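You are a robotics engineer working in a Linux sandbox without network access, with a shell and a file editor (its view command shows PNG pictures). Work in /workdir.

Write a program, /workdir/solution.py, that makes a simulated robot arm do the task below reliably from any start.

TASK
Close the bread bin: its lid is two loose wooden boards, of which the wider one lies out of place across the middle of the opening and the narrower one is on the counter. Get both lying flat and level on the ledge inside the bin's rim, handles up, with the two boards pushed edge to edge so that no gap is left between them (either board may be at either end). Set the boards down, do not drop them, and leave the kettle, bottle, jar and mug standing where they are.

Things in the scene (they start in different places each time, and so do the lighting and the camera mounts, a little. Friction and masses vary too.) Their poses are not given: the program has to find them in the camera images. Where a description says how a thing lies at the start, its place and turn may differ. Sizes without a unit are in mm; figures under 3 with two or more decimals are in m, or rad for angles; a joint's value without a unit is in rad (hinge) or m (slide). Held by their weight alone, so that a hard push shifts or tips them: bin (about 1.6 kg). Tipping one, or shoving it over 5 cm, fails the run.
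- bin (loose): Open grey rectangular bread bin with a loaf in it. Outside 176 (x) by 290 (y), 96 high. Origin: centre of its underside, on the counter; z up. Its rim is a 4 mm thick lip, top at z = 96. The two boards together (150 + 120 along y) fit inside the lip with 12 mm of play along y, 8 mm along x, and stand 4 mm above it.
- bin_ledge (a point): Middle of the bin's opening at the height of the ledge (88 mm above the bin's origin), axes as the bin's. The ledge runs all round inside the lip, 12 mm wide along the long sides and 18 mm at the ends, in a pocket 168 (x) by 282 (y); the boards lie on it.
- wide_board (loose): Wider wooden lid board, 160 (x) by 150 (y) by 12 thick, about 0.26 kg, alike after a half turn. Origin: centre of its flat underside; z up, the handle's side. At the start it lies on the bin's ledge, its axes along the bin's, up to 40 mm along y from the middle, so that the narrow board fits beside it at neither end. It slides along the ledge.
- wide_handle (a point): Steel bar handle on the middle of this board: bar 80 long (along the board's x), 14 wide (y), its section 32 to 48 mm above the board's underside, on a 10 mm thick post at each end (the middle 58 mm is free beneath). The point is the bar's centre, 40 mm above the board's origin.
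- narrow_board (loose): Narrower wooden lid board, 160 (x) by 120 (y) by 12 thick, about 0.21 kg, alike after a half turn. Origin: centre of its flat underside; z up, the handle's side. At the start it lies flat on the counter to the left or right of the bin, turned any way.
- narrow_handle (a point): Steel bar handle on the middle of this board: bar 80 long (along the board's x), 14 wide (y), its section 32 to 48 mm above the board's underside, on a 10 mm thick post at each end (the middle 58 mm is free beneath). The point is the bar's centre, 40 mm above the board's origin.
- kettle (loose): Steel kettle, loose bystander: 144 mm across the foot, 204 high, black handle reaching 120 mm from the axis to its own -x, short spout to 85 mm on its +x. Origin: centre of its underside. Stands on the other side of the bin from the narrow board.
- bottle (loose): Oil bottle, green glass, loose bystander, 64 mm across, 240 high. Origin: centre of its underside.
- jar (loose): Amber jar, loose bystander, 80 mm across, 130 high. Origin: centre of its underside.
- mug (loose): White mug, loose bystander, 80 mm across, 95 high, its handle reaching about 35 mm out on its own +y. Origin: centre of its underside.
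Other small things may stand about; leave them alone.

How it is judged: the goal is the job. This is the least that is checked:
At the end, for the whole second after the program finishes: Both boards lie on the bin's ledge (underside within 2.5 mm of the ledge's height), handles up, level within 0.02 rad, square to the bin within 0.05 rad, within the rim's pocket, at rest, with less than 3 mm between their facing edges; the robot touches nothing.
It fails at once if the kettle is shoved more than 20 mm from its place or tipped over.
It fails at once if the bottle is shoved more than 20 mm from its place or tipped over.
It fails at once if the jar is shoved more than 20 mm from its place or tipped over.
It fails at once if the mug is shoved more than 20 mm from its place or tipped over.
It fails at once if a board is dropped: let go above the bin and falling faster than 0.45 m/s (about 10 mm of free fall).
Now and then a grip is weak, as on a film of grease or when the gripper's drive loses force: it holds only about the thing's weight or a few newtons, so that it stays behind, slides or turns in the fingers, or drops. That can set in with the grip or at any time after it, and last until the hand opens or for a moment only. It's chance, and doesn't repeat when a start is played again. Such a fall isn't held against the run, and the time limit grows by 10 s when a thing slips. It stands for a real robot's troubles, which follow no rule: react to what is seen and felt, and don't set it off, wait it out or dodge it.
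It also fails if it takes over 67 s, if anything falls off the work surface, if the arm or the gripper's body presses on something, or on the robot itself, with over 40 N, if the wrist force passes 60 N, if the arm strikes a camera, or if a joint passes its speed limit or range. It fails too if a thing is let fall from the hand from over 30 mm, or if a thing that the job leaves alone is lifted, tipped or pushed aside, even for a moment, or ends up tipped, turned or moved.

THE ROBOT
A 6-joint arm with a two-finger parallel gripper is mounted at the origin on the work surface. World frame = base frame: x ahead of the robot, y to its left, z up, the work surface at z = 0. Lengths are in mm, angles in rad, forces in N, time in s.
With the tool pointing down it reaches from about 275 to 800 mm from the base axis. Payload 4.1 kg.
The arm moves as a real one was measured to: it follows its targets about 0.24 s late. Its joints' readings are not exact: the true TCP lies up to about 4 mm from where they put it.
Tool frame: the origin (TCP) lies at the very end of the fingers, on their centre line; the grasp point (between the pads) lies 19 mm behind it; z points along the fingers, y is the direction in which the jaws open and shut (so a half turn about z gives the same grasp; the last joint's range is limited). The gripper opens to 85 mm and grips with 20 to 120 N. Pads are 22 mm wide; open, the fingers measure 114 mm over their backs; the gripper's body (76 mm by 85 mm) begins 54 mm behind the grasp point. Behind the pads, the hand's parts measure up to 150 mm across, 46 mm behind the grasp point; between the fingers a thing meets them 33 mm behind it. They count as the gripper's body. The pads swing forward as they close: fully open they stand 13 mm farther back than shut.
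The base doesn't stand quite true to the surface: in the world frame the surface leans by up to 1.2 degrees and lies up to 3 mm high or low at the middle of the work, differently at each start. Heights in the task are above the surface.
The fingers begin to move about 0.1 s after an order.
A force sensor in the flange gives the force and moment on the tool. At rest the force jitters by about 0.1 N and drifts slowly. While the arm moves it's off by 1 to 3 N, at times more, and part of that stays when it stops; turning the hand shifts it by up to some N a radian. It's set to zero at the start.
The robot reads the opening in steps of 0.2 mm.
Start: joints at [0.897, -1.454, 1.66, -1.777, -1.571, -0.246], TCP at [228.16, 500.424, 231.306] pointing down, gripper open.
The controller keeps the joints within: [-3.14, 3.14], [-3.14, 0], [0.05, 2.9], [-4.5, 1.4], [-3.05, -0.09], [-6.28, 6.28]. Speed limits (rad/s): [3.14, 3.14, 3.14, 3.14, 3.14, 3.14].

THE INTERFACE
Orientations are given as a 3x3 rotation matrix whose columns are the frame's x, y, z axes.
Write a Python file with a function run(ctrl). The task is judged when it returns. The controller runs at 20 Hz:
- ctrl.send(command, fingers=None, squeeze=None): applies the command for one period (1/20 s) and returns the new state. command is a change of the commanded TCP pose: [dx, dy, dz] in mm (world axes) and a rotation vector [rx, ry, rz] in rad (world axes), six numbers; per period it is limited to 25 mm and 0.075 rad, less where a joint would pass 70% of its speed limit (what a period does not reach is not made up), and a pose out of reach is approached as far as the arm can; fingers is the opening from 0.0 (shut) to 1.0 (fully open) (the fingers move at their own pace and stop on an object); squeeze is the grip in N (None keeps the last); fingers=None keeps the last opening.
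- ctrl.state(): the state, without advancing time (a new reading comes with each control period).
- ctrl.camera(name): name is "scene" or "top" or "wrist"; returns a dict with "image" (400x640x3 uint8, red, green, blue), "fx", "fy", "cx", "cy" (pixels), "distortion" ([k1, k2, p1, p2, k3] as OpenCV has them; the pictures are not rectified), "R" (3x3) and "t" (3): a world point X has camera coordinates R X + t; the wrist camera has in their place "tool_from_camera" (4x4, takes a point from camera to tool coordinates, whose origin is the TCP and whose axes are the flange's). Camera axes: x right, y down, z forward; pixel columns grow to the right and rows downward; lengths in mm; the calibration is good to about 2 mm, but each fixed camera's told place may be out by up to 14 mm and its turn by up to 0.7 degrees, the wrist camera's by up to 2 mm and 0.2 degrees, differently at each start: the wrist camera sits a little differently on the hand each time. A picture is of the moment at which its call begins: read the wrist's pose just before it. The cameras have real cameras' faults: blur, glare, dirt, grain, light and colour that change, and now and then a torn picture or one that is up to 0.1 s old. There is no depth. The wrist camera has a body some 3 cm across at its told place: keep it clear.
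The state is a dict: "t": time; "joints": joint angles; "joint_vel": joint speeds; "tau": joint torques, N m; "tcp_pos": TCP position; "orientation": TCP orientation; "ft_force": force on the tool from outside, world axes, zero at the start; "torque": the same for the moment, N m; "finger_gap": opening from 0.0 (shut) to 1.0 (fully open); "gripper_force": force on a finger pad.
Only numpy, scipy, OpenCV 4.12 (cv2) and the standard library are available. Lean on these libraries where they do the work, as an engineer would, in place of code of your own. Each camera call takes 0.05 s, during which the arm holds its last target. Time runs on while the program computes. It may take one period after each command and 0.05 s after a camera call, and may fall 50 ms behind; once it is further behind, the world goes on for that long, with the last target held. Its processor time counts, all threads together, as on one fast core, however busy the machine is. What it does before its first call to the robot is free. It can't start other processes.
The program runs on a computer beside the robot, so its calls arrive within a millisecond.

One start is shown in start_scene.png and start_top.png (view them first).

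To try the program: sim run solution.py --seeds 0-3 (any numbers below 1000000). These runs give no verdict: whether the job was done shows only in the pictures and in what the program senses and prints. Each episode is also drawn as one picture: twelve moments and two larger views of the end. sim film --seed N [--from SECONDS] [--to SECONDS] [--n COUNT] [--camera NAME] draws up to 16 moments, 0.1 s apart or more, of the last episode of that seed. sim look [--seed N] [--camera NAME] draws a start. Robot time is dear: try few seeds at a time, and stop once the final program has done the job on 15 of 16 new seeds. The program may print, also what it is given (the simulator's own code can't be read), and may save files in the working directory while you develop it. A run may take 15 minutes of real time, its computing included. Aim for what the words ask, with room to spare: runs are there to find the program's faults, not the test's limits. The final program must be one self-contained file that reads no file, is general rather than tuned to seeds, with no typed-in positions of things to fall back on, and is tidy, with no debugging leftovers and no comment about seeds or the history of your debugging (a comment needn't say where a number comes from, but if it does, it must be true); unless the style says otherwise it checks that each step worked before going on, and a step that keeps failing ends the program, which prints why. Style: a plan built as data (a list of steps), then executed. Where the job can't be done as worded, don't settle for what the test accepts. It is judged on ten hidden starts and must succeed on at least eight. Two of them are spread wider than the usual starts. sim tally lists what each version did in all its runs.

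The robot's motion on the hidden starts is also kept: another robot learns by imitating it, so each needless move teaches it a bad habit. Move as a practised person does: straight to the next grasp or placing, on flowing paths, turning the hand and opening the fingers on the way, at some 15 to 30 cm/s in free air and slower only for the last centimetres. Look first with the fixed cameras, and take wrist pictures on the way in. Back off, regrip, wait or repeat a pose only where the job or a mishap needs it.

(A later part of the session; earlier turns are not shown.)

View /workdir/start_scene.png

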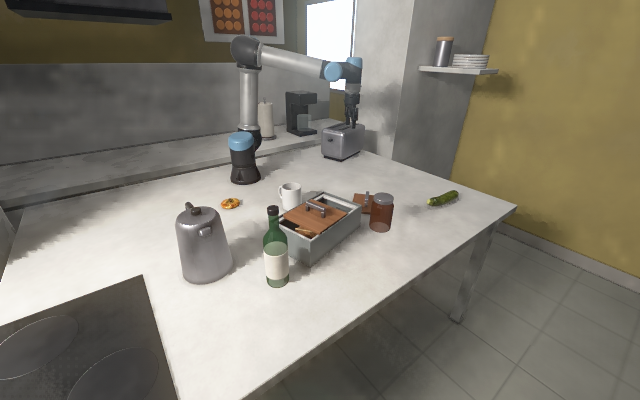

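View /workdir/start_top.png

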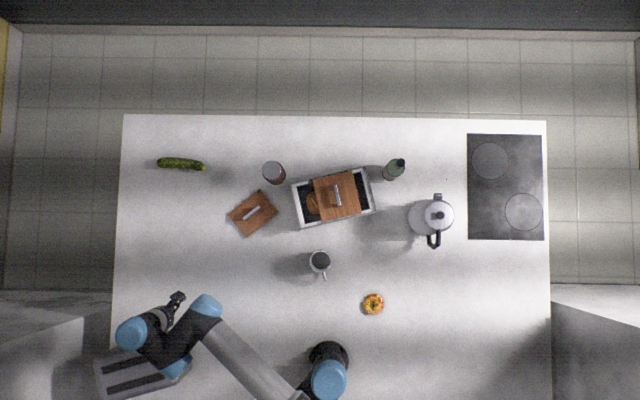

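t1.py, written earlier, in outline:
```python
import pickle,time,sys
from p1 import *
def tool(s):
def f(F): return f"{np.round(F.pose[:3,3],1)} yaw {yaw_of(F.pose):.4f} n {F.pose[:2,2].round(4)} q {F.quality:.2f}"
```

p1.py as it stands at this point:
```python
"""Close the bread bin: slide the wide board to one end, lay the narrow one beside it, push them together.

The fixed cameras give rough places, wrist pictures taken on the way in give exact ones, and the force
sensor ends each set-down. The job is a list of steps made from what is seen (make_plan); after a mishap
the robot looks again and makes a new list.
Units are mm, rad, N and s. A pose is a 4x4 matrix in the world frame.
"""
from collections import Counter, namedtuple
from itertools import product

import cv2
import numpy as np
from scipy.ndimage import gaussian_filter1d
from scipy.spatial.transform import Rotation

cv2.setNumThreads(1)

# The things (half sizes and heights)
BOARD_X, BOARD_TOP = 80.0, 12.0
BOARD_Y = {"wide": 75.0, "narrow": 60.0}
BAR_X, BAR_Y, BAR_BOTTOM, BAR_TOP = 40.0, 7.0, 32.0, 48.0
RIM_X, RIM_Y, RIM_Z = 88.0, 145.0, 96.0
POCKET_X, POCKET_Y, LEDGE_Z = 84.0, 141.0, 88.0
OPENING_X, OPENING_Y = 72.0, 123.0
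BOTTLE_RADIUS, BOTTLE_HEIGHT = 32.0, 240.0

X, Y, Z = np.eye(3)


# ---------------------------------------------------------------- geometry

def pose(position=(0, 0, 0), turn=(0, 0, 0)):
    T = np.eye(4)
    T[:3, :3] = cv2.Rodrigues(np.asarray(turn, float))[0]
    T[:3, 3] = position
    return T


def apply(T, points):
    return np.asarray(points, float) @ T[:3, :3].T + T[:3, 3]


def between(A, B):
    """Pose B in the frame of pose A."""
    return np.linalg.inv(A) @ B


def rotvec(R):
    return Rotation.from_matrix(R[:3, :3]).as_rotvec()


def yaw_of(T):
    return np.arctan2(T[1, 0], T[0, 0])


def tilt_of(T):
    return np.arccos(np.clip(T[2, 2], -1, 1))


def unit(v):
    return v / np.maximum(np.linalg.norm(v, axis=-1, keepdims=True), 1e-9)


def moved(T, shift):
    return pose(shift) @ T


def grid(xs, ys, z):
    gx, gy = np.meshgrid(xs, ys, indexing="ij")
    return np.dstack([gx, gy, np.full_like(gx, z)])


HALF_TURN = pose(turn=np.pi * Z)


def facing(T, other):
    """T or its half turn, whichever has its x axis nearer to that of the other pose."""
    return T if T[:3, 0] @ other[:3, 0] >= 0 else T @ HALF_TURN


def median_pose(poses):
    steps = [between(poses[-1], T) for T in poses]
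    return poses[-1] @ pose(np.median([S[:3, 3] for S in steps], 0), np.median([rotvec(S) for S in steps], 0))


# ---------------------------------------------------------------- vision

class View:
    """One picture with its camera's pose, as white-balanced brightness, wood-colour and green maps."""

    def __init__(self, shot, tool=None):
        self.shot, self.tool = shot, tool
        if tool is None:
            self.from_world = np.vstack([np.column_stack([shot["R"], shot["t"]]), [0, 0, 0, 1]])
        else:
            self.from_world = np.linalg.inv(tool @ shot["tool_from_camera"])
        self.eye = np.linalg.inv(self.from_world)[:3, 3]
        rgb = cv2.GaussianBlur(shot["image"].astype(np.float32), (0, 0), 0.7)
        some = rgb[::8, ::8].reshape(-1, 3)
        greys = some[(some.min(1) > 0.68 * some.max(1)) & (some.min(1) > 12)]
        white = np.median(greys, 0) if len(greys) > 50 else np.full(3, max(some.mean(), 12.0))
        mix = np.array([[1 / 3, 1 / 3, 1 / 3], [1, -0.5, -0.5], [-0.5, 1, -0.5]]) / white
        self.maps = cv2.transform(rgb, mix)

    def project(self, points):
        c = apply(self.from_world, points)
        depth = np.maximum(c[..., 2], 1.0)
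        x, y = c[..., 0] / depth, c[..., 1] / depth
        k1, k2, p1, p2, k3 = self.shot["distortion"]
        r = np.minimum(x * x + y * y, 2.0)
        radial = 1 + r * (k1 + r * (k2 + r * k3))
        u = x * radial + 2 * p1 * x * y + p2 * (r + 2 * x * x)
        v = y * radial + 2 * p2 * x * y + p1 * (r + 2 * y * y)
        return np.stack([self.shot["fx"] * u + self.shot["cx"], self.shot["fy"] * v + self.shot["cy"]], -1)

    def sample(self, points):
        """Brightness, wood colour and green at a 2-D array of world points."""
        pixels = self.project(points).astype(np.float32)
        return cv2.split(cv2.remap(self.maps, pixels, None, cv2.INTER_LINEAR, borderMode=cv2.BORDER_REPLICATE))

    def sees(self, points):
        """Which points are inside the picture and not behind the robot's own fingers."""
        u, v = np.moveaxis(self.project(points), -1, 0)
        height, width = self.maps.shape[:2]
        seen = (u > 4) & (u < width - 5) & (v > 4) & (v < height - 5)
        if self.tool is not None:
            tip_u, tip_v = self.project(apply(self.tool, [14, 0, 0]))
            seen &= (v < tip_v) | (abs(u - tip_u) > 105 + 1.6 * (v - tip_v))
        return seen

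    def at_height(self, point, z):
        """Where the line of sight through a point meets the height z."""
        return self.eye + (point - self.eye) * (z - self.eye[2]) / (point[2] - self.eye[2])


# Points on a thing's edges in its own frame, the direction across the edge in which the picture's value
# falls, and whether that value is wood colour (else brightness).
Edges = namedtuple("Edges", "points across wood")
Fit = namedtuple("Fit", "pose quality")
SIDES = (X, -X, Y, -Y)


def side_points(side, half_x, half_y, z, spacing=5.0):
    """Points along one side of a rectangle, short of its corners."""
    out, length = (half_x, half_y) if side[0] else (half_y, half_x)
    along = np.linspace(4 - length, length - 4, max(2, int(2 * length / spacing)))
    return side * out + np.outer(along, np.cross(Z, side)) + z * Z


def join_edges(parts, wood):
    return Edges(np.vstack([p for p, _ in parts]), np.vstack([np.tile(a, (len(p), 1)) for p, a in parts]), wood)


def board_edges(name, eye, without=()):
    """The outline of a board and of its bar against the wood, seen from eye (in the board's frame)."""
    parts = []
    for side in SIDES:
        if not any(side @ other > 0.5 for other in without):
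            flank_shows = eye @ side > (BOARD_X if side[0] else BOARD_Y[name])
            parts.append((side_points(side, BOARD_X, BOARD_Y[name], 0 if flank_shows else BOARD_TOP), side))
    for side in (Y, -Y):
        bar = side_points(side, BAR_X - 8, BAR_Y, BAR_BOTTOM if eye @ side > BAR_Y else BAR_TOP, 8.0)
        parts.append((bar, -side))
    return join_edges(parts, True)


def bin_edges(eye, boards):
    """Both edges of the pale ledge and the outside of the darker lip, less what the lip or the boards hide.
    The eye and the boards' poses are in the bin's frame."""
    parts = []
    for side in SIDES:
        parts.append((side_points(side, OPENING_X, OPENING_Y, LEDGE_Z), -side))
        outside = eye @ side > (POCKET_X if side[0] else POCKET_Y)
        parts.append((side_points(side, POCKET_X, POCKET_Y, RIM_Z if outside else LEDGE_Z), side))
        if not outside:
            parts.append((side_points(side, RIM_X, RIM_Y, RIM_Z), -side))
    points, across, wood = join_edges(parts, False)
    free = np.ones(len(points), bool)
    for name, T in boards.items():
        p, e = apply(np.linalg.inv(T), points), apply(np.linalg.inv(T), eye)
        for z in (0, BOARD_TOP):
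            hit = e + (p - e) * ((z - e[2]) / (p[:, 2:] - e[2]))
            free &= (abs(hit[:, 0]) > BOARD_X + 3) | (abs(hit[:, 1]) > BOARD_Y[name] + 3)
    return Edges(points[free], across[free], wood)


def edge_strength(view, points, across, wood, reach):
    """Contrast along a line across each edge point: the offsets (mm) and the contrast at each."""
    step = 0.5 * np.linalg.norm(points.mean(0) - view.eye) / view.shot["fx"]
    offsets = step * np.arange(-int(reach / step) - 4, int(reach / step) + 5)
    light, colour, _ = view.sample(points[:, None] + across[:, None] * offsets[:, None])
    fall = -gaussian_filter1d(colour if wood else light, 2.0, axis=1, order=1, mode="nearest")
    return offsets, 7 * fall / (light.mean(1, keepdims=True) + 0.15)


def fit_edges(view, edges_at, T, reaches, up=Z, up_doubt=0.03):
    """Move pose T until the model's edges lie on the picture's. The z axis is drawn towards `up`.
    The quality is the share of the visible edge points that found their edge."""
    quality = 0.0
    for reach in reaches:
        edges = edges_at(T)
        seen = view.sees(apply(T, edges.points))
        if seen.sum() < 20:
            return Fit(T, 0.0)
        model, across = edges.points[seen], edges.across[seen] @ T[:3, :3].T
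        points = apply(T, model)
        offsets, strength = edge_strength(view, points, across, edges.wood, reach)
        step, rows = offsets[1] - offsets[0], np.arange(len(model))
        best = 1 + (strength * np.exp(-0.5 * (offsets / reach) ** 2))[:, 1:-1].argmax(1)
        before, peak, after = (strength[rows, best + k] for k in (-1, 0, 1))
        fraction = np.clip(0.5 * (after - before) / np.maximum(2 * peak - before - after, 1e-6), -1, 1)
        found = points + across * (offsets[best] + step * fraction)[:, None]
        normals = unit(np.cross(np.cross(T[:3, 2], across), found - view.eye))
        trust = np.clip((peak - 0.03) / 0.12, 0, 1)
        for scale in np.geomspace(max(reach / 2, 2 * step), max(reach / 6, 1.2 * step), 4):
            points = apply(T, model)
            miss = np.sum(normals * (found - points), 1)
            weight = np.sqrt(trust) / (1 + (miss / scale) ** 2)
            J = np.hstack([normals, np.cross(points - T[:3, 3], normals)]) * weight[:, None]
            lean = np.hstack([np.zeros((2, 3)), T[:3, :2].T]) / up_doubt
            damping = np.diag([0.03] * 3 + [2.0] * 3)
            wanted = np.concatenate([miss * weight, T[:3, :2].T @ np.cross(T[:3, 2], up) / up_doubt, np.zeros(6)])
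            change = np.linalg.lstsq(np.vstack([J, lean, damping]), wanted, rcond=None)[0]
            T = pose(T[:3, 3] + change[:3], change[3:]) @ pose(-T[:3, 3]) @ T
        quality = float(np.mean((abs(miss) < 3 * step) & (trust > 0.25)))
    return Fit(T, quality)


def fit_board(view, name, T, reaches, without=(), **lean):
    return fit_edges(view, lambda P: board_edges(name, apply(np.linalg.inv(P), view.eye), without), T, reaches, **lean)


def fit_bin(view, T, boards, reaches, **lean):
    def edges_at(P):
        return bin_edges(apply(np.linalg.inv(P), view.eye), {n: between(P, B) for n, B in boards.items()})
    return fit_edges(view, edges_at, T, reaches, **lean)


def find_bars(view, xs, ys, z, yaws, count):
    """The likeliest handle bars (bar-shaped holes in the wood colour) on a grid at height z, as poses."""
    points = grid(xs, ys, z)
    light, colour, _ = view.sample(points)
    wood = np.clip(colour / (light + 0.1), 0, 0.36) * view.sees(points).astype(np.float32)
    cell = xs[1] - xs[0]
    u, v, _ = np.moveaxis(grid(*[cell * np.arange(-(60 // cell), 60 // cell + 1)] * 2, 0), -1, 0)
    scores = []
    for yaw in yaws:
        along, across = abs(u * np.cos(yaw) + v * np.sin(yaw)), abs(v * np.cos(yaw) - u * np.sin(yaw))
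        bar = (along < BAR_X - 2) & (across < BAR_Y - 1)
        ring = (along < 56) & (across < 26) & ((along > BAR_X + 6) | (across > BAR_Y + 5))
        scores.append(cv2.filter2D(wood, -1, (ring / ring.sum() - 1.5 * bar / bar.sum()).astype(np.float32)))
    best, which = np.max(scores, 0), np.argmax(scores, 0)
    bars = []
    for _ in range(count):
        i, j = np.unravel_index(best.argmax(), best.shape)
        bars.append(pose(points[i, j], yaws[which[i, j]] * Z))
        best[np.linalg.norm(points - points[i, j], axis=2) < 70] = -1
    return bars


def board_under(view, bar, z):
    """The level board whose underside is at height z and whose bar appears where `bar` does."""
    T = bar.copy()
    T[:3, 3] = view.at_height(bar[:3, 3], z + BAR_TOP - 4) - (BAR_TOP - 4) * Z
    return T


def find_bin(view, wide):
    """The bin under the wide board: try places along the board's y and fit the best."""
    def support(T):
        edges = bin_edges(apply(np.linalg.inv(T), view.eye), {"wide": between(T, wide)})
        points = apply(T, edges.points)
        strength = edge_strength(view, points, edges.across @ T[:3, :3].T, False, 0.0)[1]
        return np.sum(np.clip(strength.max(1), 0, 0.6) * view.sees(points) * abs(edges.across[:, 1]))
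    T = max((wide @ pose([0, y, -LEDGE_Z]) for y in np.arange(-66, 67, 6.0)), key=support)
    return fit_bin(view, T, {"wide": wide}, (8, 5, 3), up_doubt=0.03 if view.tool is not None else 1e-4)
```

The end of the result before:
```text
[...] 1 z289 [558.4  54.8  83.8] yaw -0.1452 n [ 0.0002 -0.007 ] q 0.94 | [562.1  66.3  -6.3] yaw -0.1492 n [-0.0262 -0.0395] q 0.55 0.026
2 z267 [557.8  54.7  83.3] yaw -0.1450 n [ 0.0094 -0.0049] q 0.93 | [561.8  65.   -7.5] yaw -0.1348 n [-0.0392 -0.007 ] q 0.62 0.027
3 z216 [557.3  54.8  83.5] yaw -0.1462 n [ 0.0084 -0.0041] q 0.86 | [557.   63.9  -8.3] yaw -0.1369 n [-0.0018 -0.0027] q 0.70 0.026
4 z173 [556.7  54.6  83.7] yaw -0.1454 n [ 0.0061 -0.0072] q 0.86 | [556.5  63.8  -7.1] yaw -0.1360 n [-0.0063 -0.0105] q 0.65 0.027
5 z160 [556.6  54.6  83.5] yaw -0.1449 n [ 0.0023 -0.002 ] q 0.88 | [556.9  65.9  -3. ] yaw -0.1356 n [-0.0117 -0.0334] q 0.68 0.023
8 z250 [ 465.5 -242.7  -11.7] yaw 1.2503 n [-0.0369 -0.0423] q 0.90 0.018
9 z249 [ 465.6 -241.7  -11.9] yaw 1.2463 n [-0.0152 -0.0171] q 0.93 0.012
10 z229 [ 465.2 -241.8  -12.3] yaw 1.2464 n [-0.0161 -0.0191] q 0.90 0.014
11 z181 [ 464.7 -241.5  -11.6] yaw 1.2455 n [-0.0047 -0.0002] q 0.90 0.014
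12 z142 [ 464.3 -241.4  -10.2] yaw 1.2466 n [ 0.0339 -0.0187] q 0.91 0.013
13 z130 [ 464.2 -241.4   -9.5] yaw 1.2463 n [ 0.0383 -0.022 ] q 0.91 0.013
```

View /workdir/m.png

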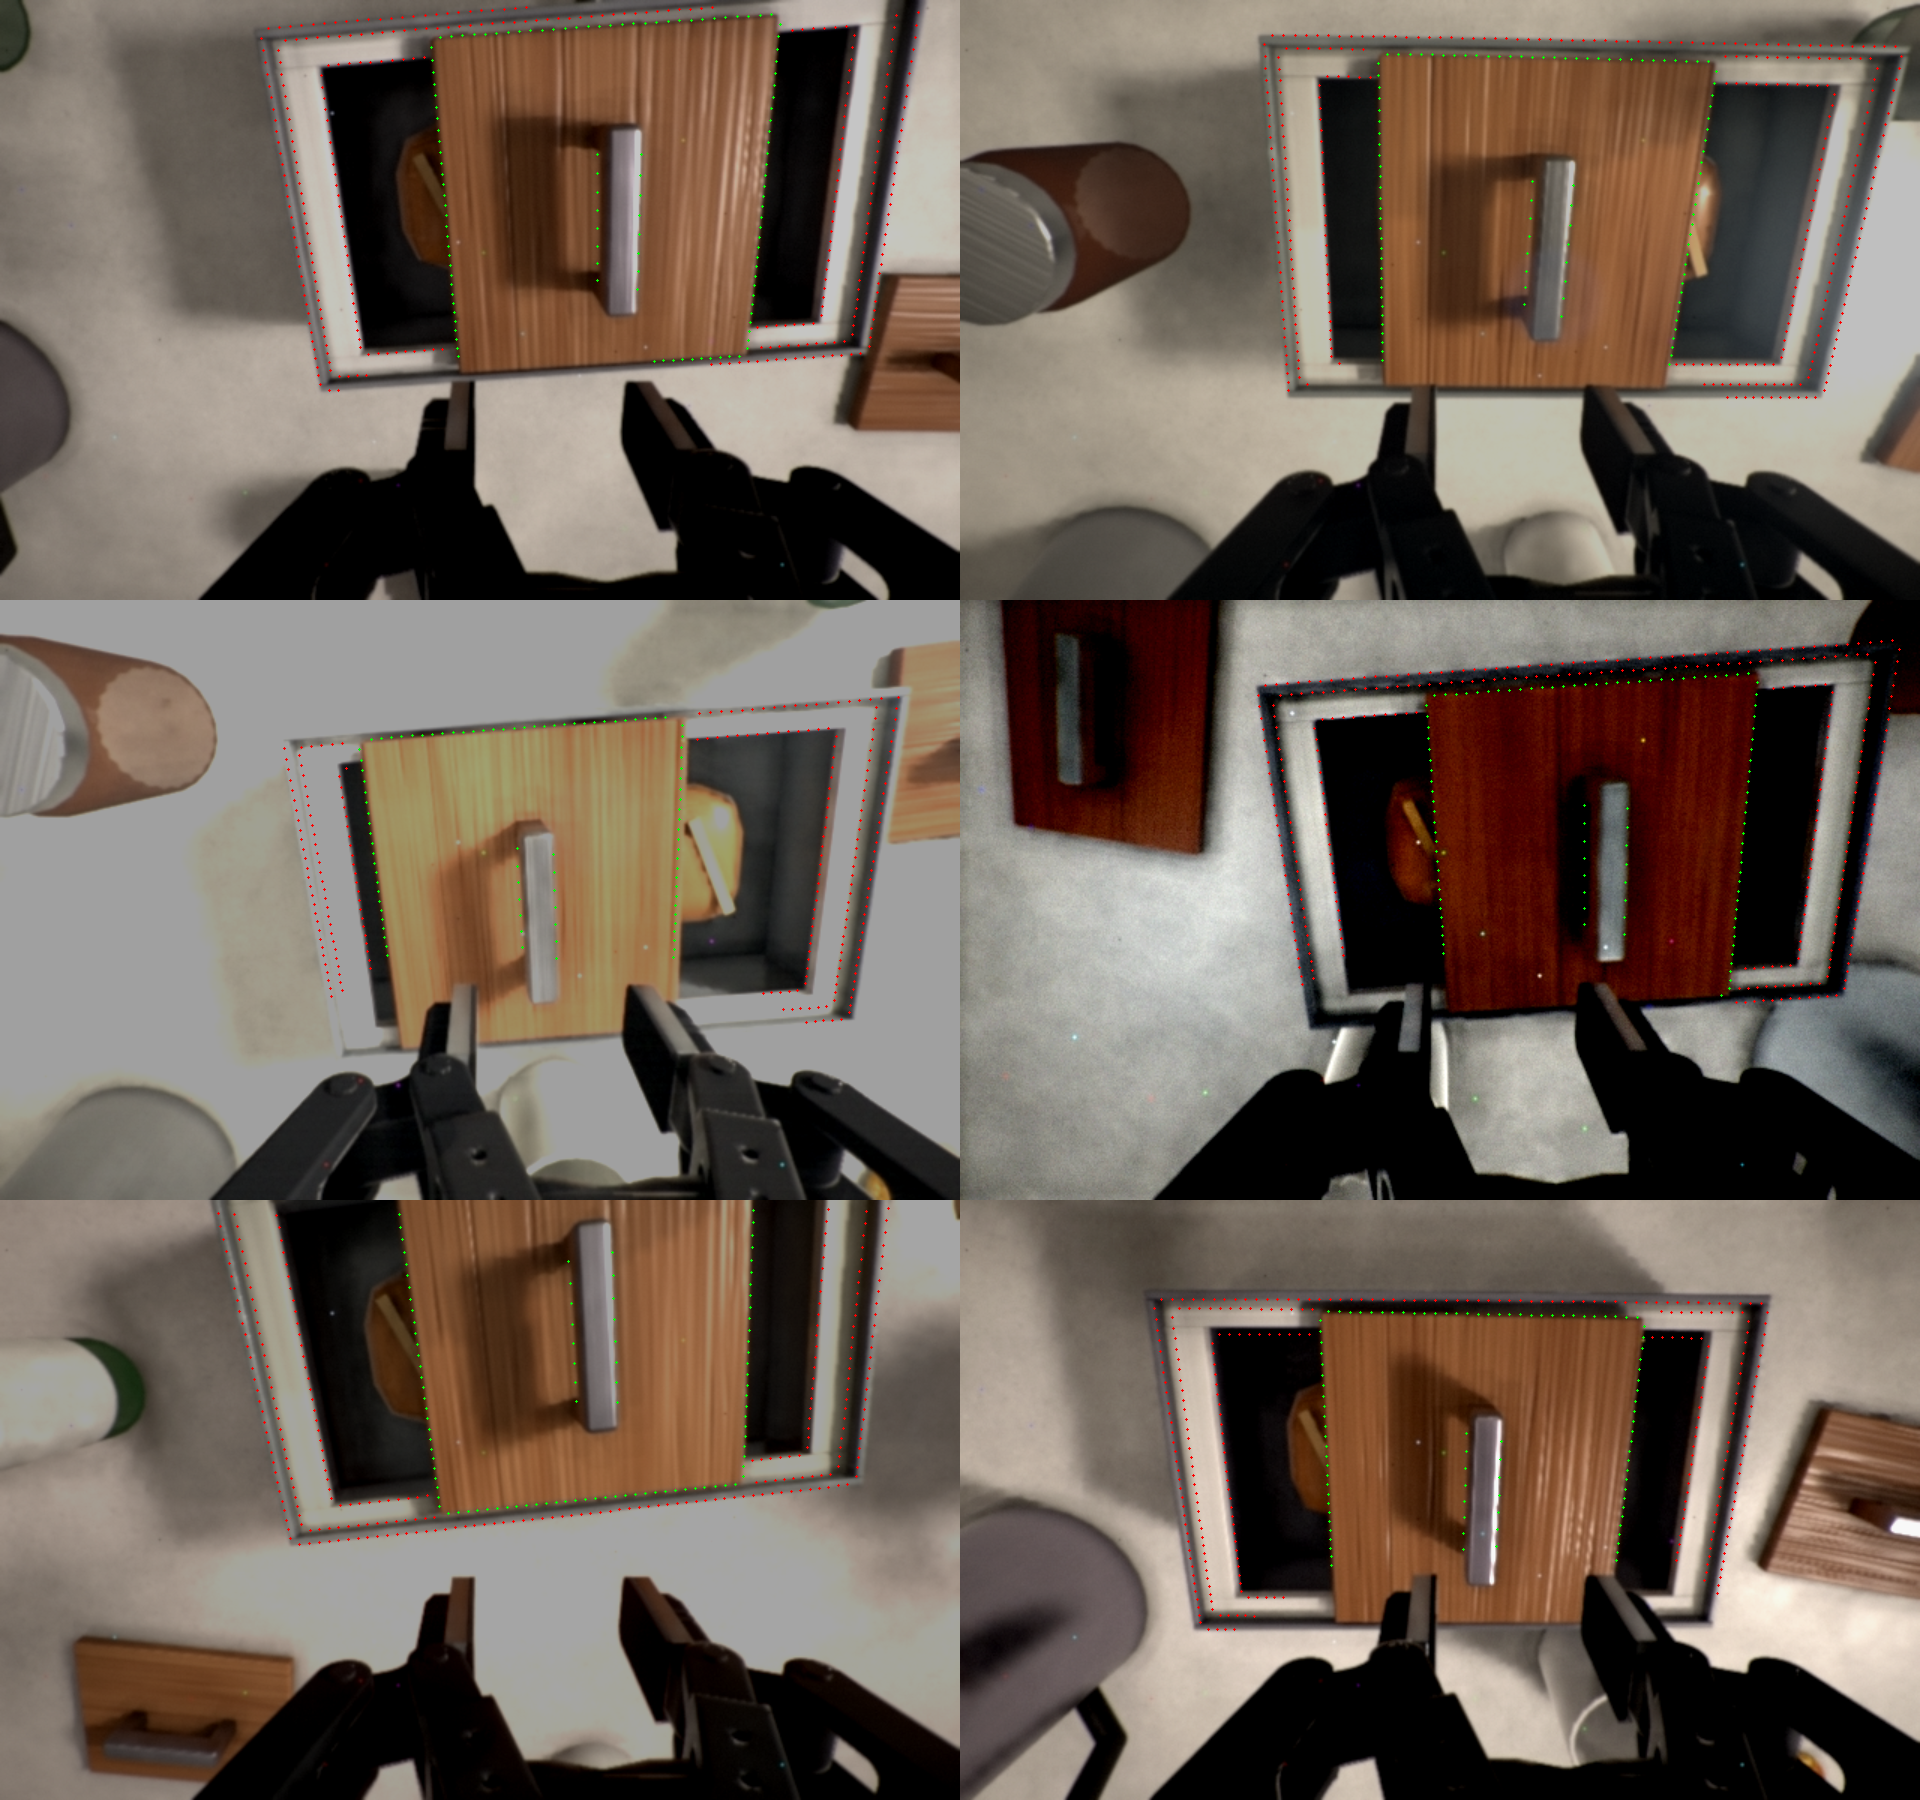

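```bash
cd /workdir; cat > t2.py <<'E'
from t1 import *
ims=[]
for k in (0,1,3,5):
    d=pickle.load(open(f'd/w{k}.pk','rb'));s,sh=d['pics'][0];v=View(sh,tool(s));p,yw=d['w']
    bar=find_bars(v,p[0]+np.arange(-100,101,4.),p[1]+np.arange(-100,101,4.),p[2]-4,yw+np.arange(-2,3)*.08,1)[0]
    B=fit_board(v,'wide',board_under(v,bar,88),(12,6,3)).pose
    G=find_bin(v,B).pose;r=between(B,G)
    G=B@pose([r[0,3],r[1,3],-88],[0,0,yaw_of(r)])
    print(apply(np.linalg.inv(G),v.eye))
    P=apply(G,grid(-np.arange(-105,105,1/3),-np.arange(-160,160,1/3),88))
    im=cv2.remap(sh['image'][...,::-1].copy(),v.project(P).astype(np.float32),None,cv2.INTER_CUBIC)
    im=np.clip(im*(200/np.percentile(im,90)),0,255).astype(np.uint8)
    for hx,hy in((72,123),(84,141)):
        for a in range(-hy,hy,8):
            for sg in(1,-1): im[(105+sg*hx)*3,(160+a)*3:(162+a)*3]=(0,0,255)
        for a in range(-hx,hx,8):
            for sg in(1,-1): im[(105+a)*3:(107+a)*3,(160+sg*hy)*3]=(0,0,255)
    ims.append(im)
cv2.imwrite('m.png',np.vstack([np.hstack(ims[i:i+2]) for i in(0,2)]))
E
python t2.py
```

View /workdir/m.png

```text
[ 43.59937334  50.87878559 428.58887118]
[ 53.77574839  65.91101189 430.86384853]
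[ 60.15714481  61.51457508 432.53205974]
[ 68.95746385  10.69649174 434.88756382]
```

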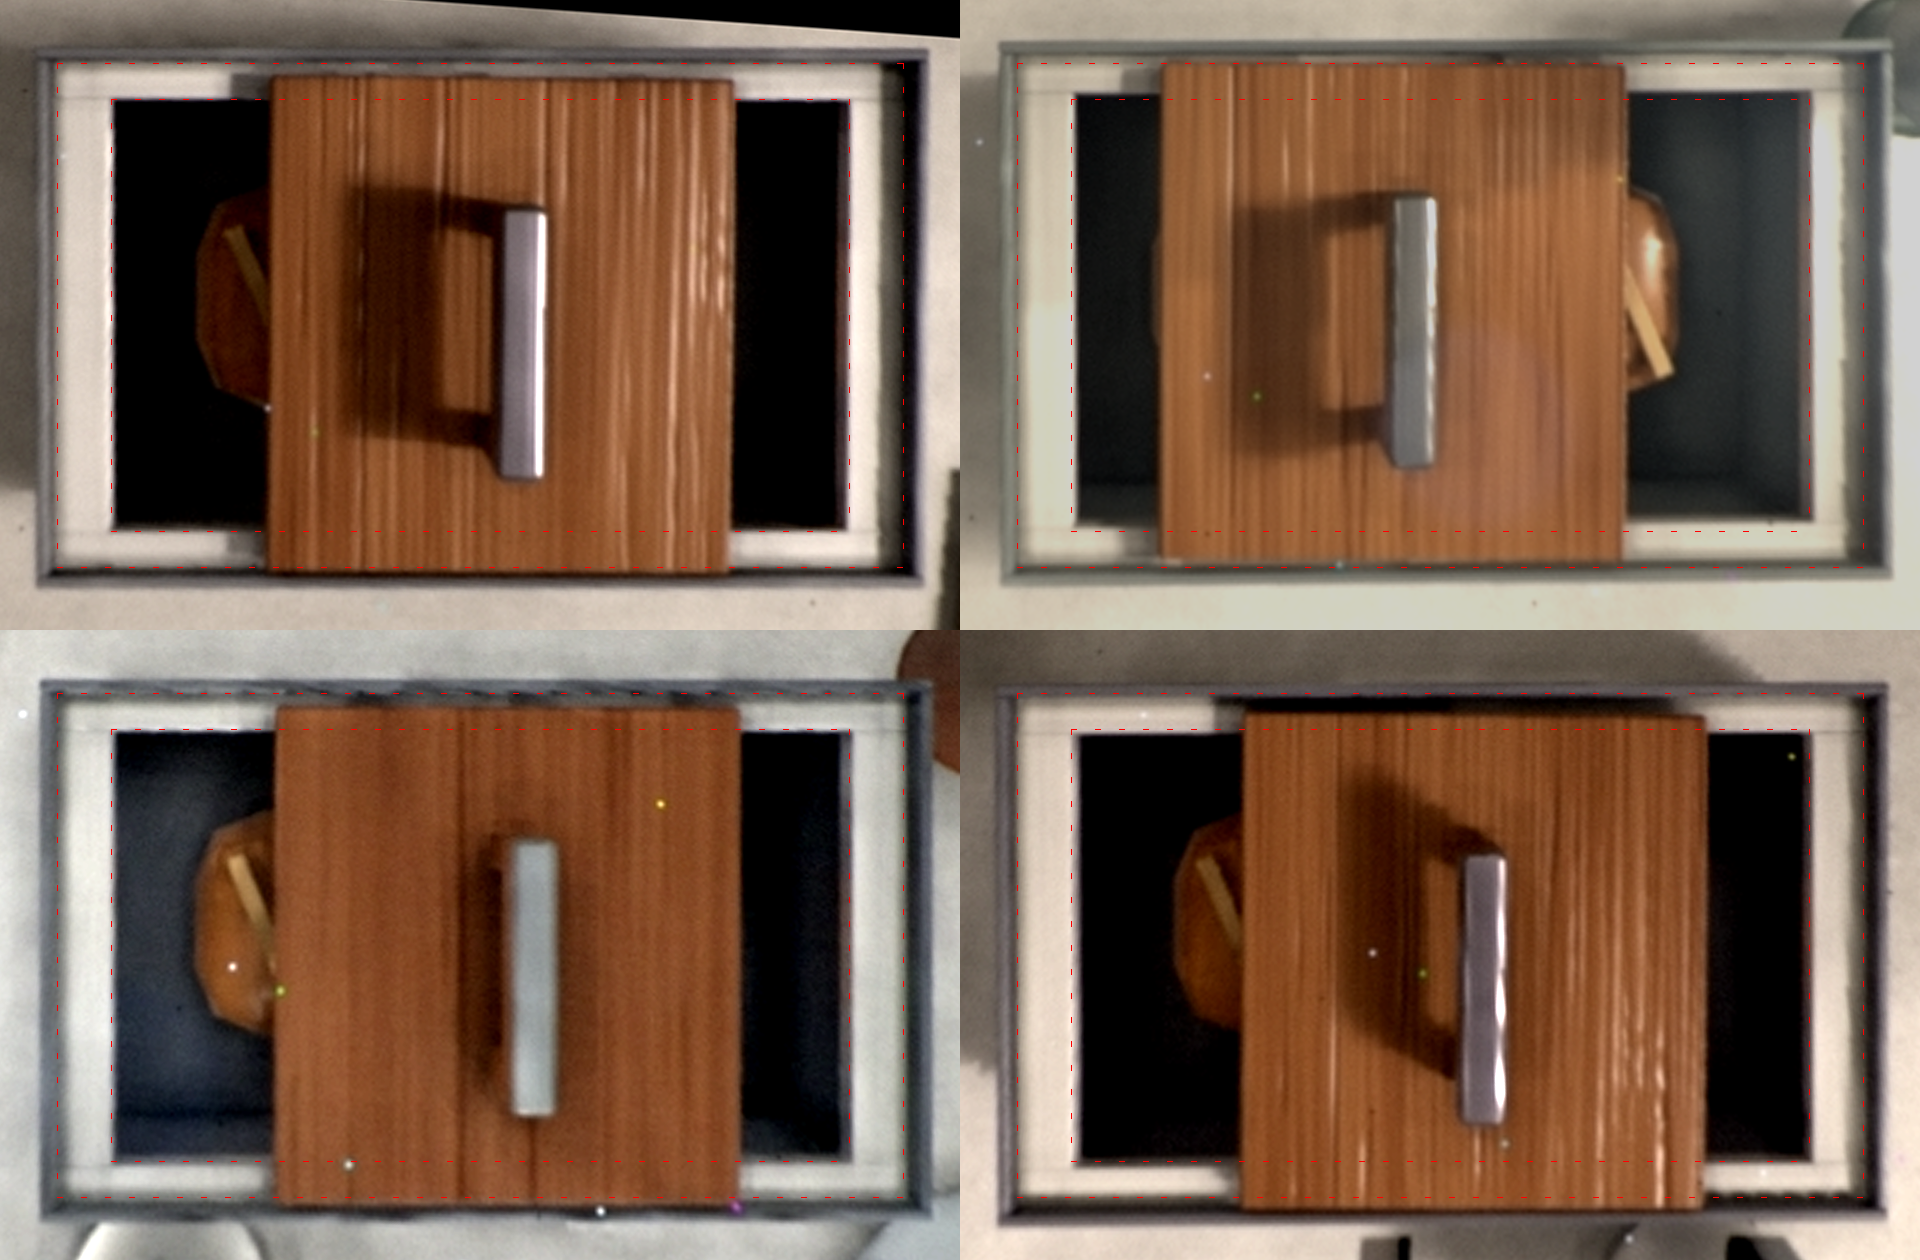

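```bash
cd /workdir; python - <<'E'
s=open('p1.py').read()
a=s.index('        outside = eye @ side > (POCKET_X');b=s.index('    points, across, wood = join_edges(parts, False)')
s=s[:a]+'''        if eye @ side < (RIM_X if side[0] else RIM_Y):
            parts.append((side_points(side, RIM_X, RIM_Y, RIM_Z), -side))
'''+s[b:]
s=s.replace('"""Both edges of the pale ledge and the outside of the darker lip, less what the lip or the boards hide.','"""The inside of the pale ledge and the outside of the darker lip, less what the boards hide.')
open('p1.py','w').write(s)
E
export OMP_NUM_THREADS=1; python t1.py | grep -E '^(==|0|2|3|4|5) '; cp p1.py p1.bak; sed -i 's/shot\["image"\].astype(np.float32), (0, 0), 0.7/255*(shot["image"].astype(np.float32)\/255)**1.6, (0, 0), 0.7/; s/> 0.68 \*/> 0.55 */; s/some.min(1) > 12/some.min(1) > 2/' p1.py;  python t1.py | grep -E '^(==|0|2|3|4|5|8|13) '; cp p1.bak p1.py
```

```text
== 0
0 z285 [659.4 -89.7  84.5] yaw 0.0651 n [-0.017  -0.0017] q 0.95 | [661.6 -84.6  -5.2] yaw 0.0741 n [-0.0019 -0.0034] q 0.70 0.046
2 z262 [659.  -89.7  83.9] yaw 0.0663 n [-0.0175 -0.0016] q 0.94 | [661.  -84.8  -5.6] yaw 0.0736 n [-0.0006 -0.0039] q 0.63 0.015
3 z211 [658.5 -89.9  83. ] yaw 0.0645 n [-0.0183  0.0057] q 0.91 | [658.1 -85.9  -9. ] yaw 0.0748 n [0.0048 0.001 ] q 0.72 0.018
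4 z168 [658.2 -90.2  82.7] yaw 0.0626 n [-0.0207  0.0089] q 0.86 | [662.7 -87.2  -7.5] yaw 0.0721 n [-0.0259  0.0495] q 0.86 0.019
5 z155 [658.2 -90.1  82.4] yaw 0.0606 n [-0.0231  0.0024] q 0.87 | [663.1 -87.   -6.8] yaw 0.0721 n [-0.0329  0.0443] q 0.97 0.015
== 1
0 z286 [708.4 -10.7  83.2] yaw -0.2812 n [-0.0116 -0.0035] q 0.91 | [701.4 -26.5  -6.1] yaw -0.2721 n [ 0.0215 -0.027 ] q 0.79 0.055
2 z263 [707.9 -10.6  82.8] yaw -0.2814 n [-0.0055 -0.0047] q 0.89 | [700.6 -26.5  -6.4] yaw -0.2724 n [ 0.0263 -0.027 ] q 0.78 0.019
3 z212 [707.2 -10.7  82.8] yaw -0.2808 n [-0.0006 -0.0048] q 0.82 | [700.2 -26.4  -5.9] yaw -0.2731 n [ 0.0223 -0.0305] q 0.71 0.016
4 z169 [706.7 -10.7  83. ] yaw -0.2816 n [-0.0007 -0.0035] q 0.86 | [701.8 -28.3  -5.1] yaw -0.2738 n [-0.0029 -0.0103] q 0.70 0.033
5 z156 [706.8 -10.7  83. ] yaw -0.2817 n [-0.0063 -0.0017] q 0.89 | [702.2 -30.2  -7.5] yaw -0.2784 n [0.0006 0.017 ] q 0.84 0.033
== 2
0 z290 [614.6  34.5  84.3] yaw -0.3205 n [-0.0186 -0.0341] q 0.88 | [603.    3.3  -7.2] yaw -0.3189 n [-0.0192 -0.0042] q 0.77 0.064
2 z267 [614.2  34.5  83.7] yaw -0.3218 n [-0.0236 -0.0316] q 0.88 | [604.6   3.5  -7.5] yaw -0.3137 n [-0.0536 -0.0139] q 0.73 0.024
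3 z215 [613.1  34.2  84.3] yaw -0.3213 n [-0.0128 -0.0386] q 0.93 | [602.    3.4  -6.7] yaw -0.3237 n [-0.0224 -0.0072] q 0.65 0.029
4 z172 [612.6  34.2  84.7] yaw -0.3221 n [-0.0093 -0.0242] q 0.92 | [597.3   3.9  -7.6] yaw -0.3089 n [0.017  0.0221] q 0.59 0.018
5 z160 [612.4  34.   85.1] yaw -0.3221 n [-0.0177 -0.0328] q 0.95 | [597.    5.1  -7.2] yaw -0.3219 n [0.0018 0.0115] q 0.57 0.025
== 3
0 z287 [622.5 -83.5  84.2] yaw 0.3285 n [0.0043 0.0053] q 0.94 | [621.3 -77.1  -2.6] yaw 0.3304 n [ 0.0056 -0.0075] q 0.93 0.068
2 z264 [622.2 -83.5  83.7] yaw 0.3274 n [0.0073 0.0098] q 0.93 | [620.2 -77.3  -2.9] yaw 0.3302 n [ 0.0131 -0.0068] q 0.96 0.029
3 z213 [621.1 -84.2  81.3] yaw 0.3288 n [0.0159 0.0236] q 0.89 | [619.  -77.4  -2.4] yaw 0.3307 n [ 0.0203 -0.008 ] q 0.94 0.028
4 z170 [621.2 -83.7  83.7] yaw 0.3275 n [0.0076 0.0113] q 0.93 | [619.1 -77.7  -2.4] yaw 0.3302 n [0.0118 0.0015] q 0.99 0.027
5 z157 [621.2 -83.7  83.8] yaw 0.3273 n [0.0021 0.0105] q 0.93 | [619.7 -77.6  -2.3] yaw 0.3302 n [0.0051 0.001 ] q 1.00 0.026
== 4
0 z285 [716.3 -82.3  85.7] yaw -0.2837 n [-0.0063  0.0171] q 0.92 | [718.8 -73.   -6.7] yaw -0.2898 n [-0.0363 -0.033 ] q 0.71 0.072
2 z262 [715.8 -82.3  84.9] yaw -0.2848 n [-0.0086  0.0166] q 0.89 | [717.6 -73.   -7.2] yaw -0.2887 n [-0.028  -0.0368] q 0.71 0.024
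3 z210 [714.9 -82.5  84.2] yaw -0.2830 n [0.0005 0.0158] q 0.90 | [714.3 -73.3  -9.5] yaw -0.2730 n [0.0064 0.0114] q 0.84 0.021
4 z168 [714.4 -82.6  84.6] yaw -0.2817 n [0.0027 0.0166] q 0.92 | [715.7 -74.5  -5.2] yaw -0.2797 n [-0.014   0.0019] q 0.85 0.03
5 z155 [714.3 -82.5  84.9] yaw -0.2831 n [-0.0044  0.017 ] q 0.91 | [714.6 -74.9  -4.5] yaw -0.2728 n [0.0079 0.0118] q 0.95 0.024
== 5
0 z290 [558.4  54.8  83.7] yaw -0.1460 n [-0.002  -0.0078] q 0.94 | [560.8  66.   -7.7] yaw -0.1518 n [-0.0122 -0.0476] q 0.66 0.047
2 z267 [557.8  54.7  83.3] yaw -0.1450 n [ 0.0094 -0.0049] q 0.93 | [559.8  64.4  -9.4] yaw -0.1379 n [-0.0256 -0.0096] q 0.73 0.015
3 z216 [557.3  54.8  83.5] yaw -0.1462 n [ 0.0084 -0.0041] q 0.86 | [556.8  64.   -8.5] yaw -0.1377 n [-0.0022 -0.0041] q 0.75 0.015
4 z173 [556.7  54.6  83.7] yaw -0.1454 n [ 0.0061 -0.0072] q 0.86 | [556.8  65.1  -9. ] yaw -0.1359 n [-0.0098 -0.0248] q 0.68 0.019
5 z160 [556.6  54.6  83.5] yaw -0.1449 n [ 0.0023 -0.002 ] q 0.88 | [556.6  63.7  -6.4] yaw -0.1349 n [-0.0112 -0.0205] q 0.78 0.017
== 0
0 z285 [659.5 -90.4  81.1] yaw 0.0650 n [-0.0221 -0.0059] q 0.99 | [662.3 -84.1  -3.4] yaw 0.0712 n [-0.0082 -0.0113] q 0.75 0.078
2 z262 [659.1 -90.4  81.1] yaw 0.0656 n [-0.0177 -0.0077] q 0.99 | [661.4 -84.5  -4.4] yaw 0.0726 n [-0.0049 -0.0066] q 0.70 0.029
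3 z211 [658.5 -90.5  81.1] yaw 0.0645 n [-0.0132  0.0052] q 0.99 | [660.3 -84.2  -7.6] yaw 0.0723 n [-0.0286 -0.0065] q 0.60 0.03
4 z168 [658.3 -90.6  81.4] yaw 0.0637 n [-0.0196  0.011 ] q 0.91 | [662.5 -87.1  -7.1] yaw 0.0700 n [-0.0223  0.0469] q 0.83 0.029
5 z155 [658.4 -90.6  81.9] yaw 0.0637 n [-0.0269  0.0108] q 0.90 | [663.5 -87.   -6.9] yaw 0.0718 n [-0.0333  0.0526] q 0.97 0.029
8 z245 [ 536.6 -389.9   -8. ] yaw -1.5920 n [-0.0258 -0.003 ] q 0.95 0.026
13 z125 [ 535.3 -388.4   -8.3] yaw -1.5900 n [-0.0261  0.0037] q 0.94 0.019
== 1
0 z286 [708.1 -11.2  82. ] yaw -0.2805 n [-0.0096 -0.0168] q 0.94 | [701.4 -26.4  -5.6] yaw -0.2719 n [ 0.0229 -0.0262] q 0.79 0.072
2 z263 [707.7 -11.2  81.9] yaw -0.2802 n [-0.0087 -0.023 ] q 0.89 | [700.9 -26.5  -5.6] yaw -0.2722 n [ 0.0234 -0.0251] q 0.80 0.03
3 z212 [707.1 -11.2  81.2] yaw -0.2804 n [ 0.0005 -0.0002] q 0.84 | [700.2 -26.3  -5.3] yaw -0.2718 n [ 0.0239 -0.0298] q 0.73 0.03
4 z169 [706.6 -11.1  82. ] yaw -0.2815 n [-0.0031  0.0012] q 0.87 | [702.  -28.3  -5. ] yaw -0.2733 n [-0.0031 -0.0084] q 0.70 0.03
5 z156 [706.6 -11.1  82.3] yaw -0.2816 n [-0.0086  0.0035] q 0.85 | [702.  -30.   -7.3] yaw -0.2780 n [0.0032 0.0148] q 0.82 0.028
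8 z246 [ 480.3 -333.4  -12.3] yaw -0.5176 n [ 0.0061 -0.0056] q 0.98 0.024
13 z126 [ 479.6 -332.5  -12.9] yaw -0.5133 n [-0.0053  0.0063] q 0.98 0.016
== 2
0 z290 [613.6  33.2  89.3] yaw -0.3189 n [-0.0013  0.0019] q 0.81 | [605.1   4.   -4. ] yaw -0.3248 n [-0.0484 -0.0239] q 0.77 0.066
2 z267 [613.7  34.3  82.5] yaw -0.3215 n [-0.0262 -0.0249] q 0.85 | [605.6   3.4  -6.5] yaw -0.3170 n [-0.0611 -0.0149] q 0.74 0.023
3 z215 [612.7  34.   83.4] yaw -0.3208 n [-0.0141 -0.032 ] q 0.89 | [600.3   4.9  -2.8] yaw -0.3168 n [-0.0151 -0.0405] q 0.76 0.025
4 z172 [612.3  34.   84.3] yaw -0.3215 n [-0.0121 -0.0277] q 0.94 | [597.2   4.1  -7.2] yaw -0.3086 n [0.0161 0.016 ] q 0.58 0.026
5 z160 [612.2  33.8  84.6] yaw -0.3215 n [-0.0185 -0.0291] q 0.95 | [596.6   4.9  -7.2] yaw -0.3214 n [0.0105 0.0176] q 0.66 0.024
8 z250 [ 562.3 -284.5   -6.1] yaw -1.8382 n [-0.0286 -0.0189] q 0.99 0.02
13 z130 [ 560.3 -283.2   -5.6] yaw -1.8375 n [-0.0114 -0.0044] q 0.98 0.013
== 3
0 z287 [622.3 -83.9  82.4] yaw 0.3286 n [0.0075 0.0052] q 0.94 | [621.2 -77.   -2.1] yaw 0.3304 n [ 0.0062 -0.0085] q 0.93 0.062
2 z264 [622.  -84.1  81.3] yaw 0.3275 n [0.01   0.0222] q 0.93 | [620.2 -77.2  -2.4] yaw 0.3303 n [ 0.0137 -0.0067] q 0.96 0.026
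3 z213 [620.9 -84.5  79.9] yaw 0.3283 n [0.0125 0.0303] q 0.89 | [619.2 -77.5  -2.4] yaw 0.3303 n [ 0.0173 -0.0005] q 0.95 0.027
4 z170 [621.  -84.   82.9] yaw 0.3277 n [0.0095 0.0155] q 0.93 | [619.2 -77.7  -2.4] yaw 0.3301 n [0.0103 0.0044] q 1.00 0.028
5 z157 [621.  -83.9  83.3] yaw 0.3264 n [0.0051 0.0145] q 0.93 | [619.7 -77.6  -2.3] yaw 0.3300 n [0.0041 0.0028] q 1.00 0.028
8 z248 [620.6 205.2  -3.9] yaw 0.0893 n [0.014  0.0319] q 0.94 0.022
13 z127 [620.  203.4  -7.1] yaw 0.0834 n [0.0177 0.0214] q 0.92 0.021
== 4
0 z285 [715.7 -82.7  82.4] yaw -0.2822 n [0.005  0.0118] q 0.99 | [718.9 -71.5  -4.6] yaw -0.2855 n [-0.0229 -0.0258] q 0.70 0.08
2 z262 [715.3 -82.7  82.3] yaw -0.2829 n [0.0026 0.0078] q 0.97 | [718.9 -72.3  -4.8] yaw -0.2853 n [-0.0306 -0.0223] q 0.71 0.031
3 z210 [714.6 -82.8  82.4] yaw -0.2824 n [0.0063 0.0072] q 0.97 | [714.8 -73.4  -8.9] yaw -0.2720 n [0.0005 0.0145] q 0.80 0.038
4 z168 [714.2 -82.9  83.4] yaw -0.2825 n [0.0057 0.0033] q 0.98 | [715.9 -74.6  -4.9] yaw -0.2783 n [-0.0157  0.0047] q 0.82 0.031
5 z155 [714.2 -83.   83.8] yaw -0.2823 n [0.0024 0.0074] q 0.97 | [714.6 -75.   -4.4] yaw -0.2717 n [0.0079 0.0142] q 0.95 0.029
8 z245 [562.5 281.1  -7. ] yaw 1.0659 n [0.025  0.0133] q 0.91 0.024
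13 z125 [562.8 278.8  -8.7] yaw 1.0689 n [ 0.0045 -0.0018] q 0.96 0.019
== 5
0 z290 [557.7  54.7  80.8] yaw -0.1462 n [-0.0057 -0.0036] q 0.98 | [560.1  64.5  -6.9] yaw -0.1414 n [-0.0228  0.0049] q 0.61 0.076
2 z267 [557.2  54.6  80.4] yaw -0.1464 n [-0.0025  0.    ] q 0.98 | [558.2  64.6  -7.1] yaw -0.1424 n [-0.0043  0.0025] q 0.65 0.031
3 z216 [556.7  54.6  81. ] yaw -0.1468 n [-0.0014 -0.0024] q 0.98 | [556.9  65.5  -6.5] yaw -0.1590 n [ 0.0108 -0.0418] q 0.65 0.033
4 z173 [556.2  54.6  82.3] yaw -0.1451 n [ 0.0006 -0.01  ] q 1.00 | [561.2  64.2  -8.3] yaw -0.1492 n [-0.0286 -0.0227] q 0.65 0.028
5 z160 [556.2  54.6  81.8] yaw -0.1456 n [-0.0116 -0.0028] q 0.99 | [560.7  63.1  -6.2] yaw -0.1357 n [-0.0075 -0.0186] q 0.76 0.028
8 z250 [ 463.8 -243.3  -13.4] yaw 1.2499 n [-0.0282 -0.0066] q 0.95 0.024
13 z130 [ 463.8 -241.9   -7.6] yaw 1.2480 n [ 0.066  -0.0279] q 0.95 0.016
```

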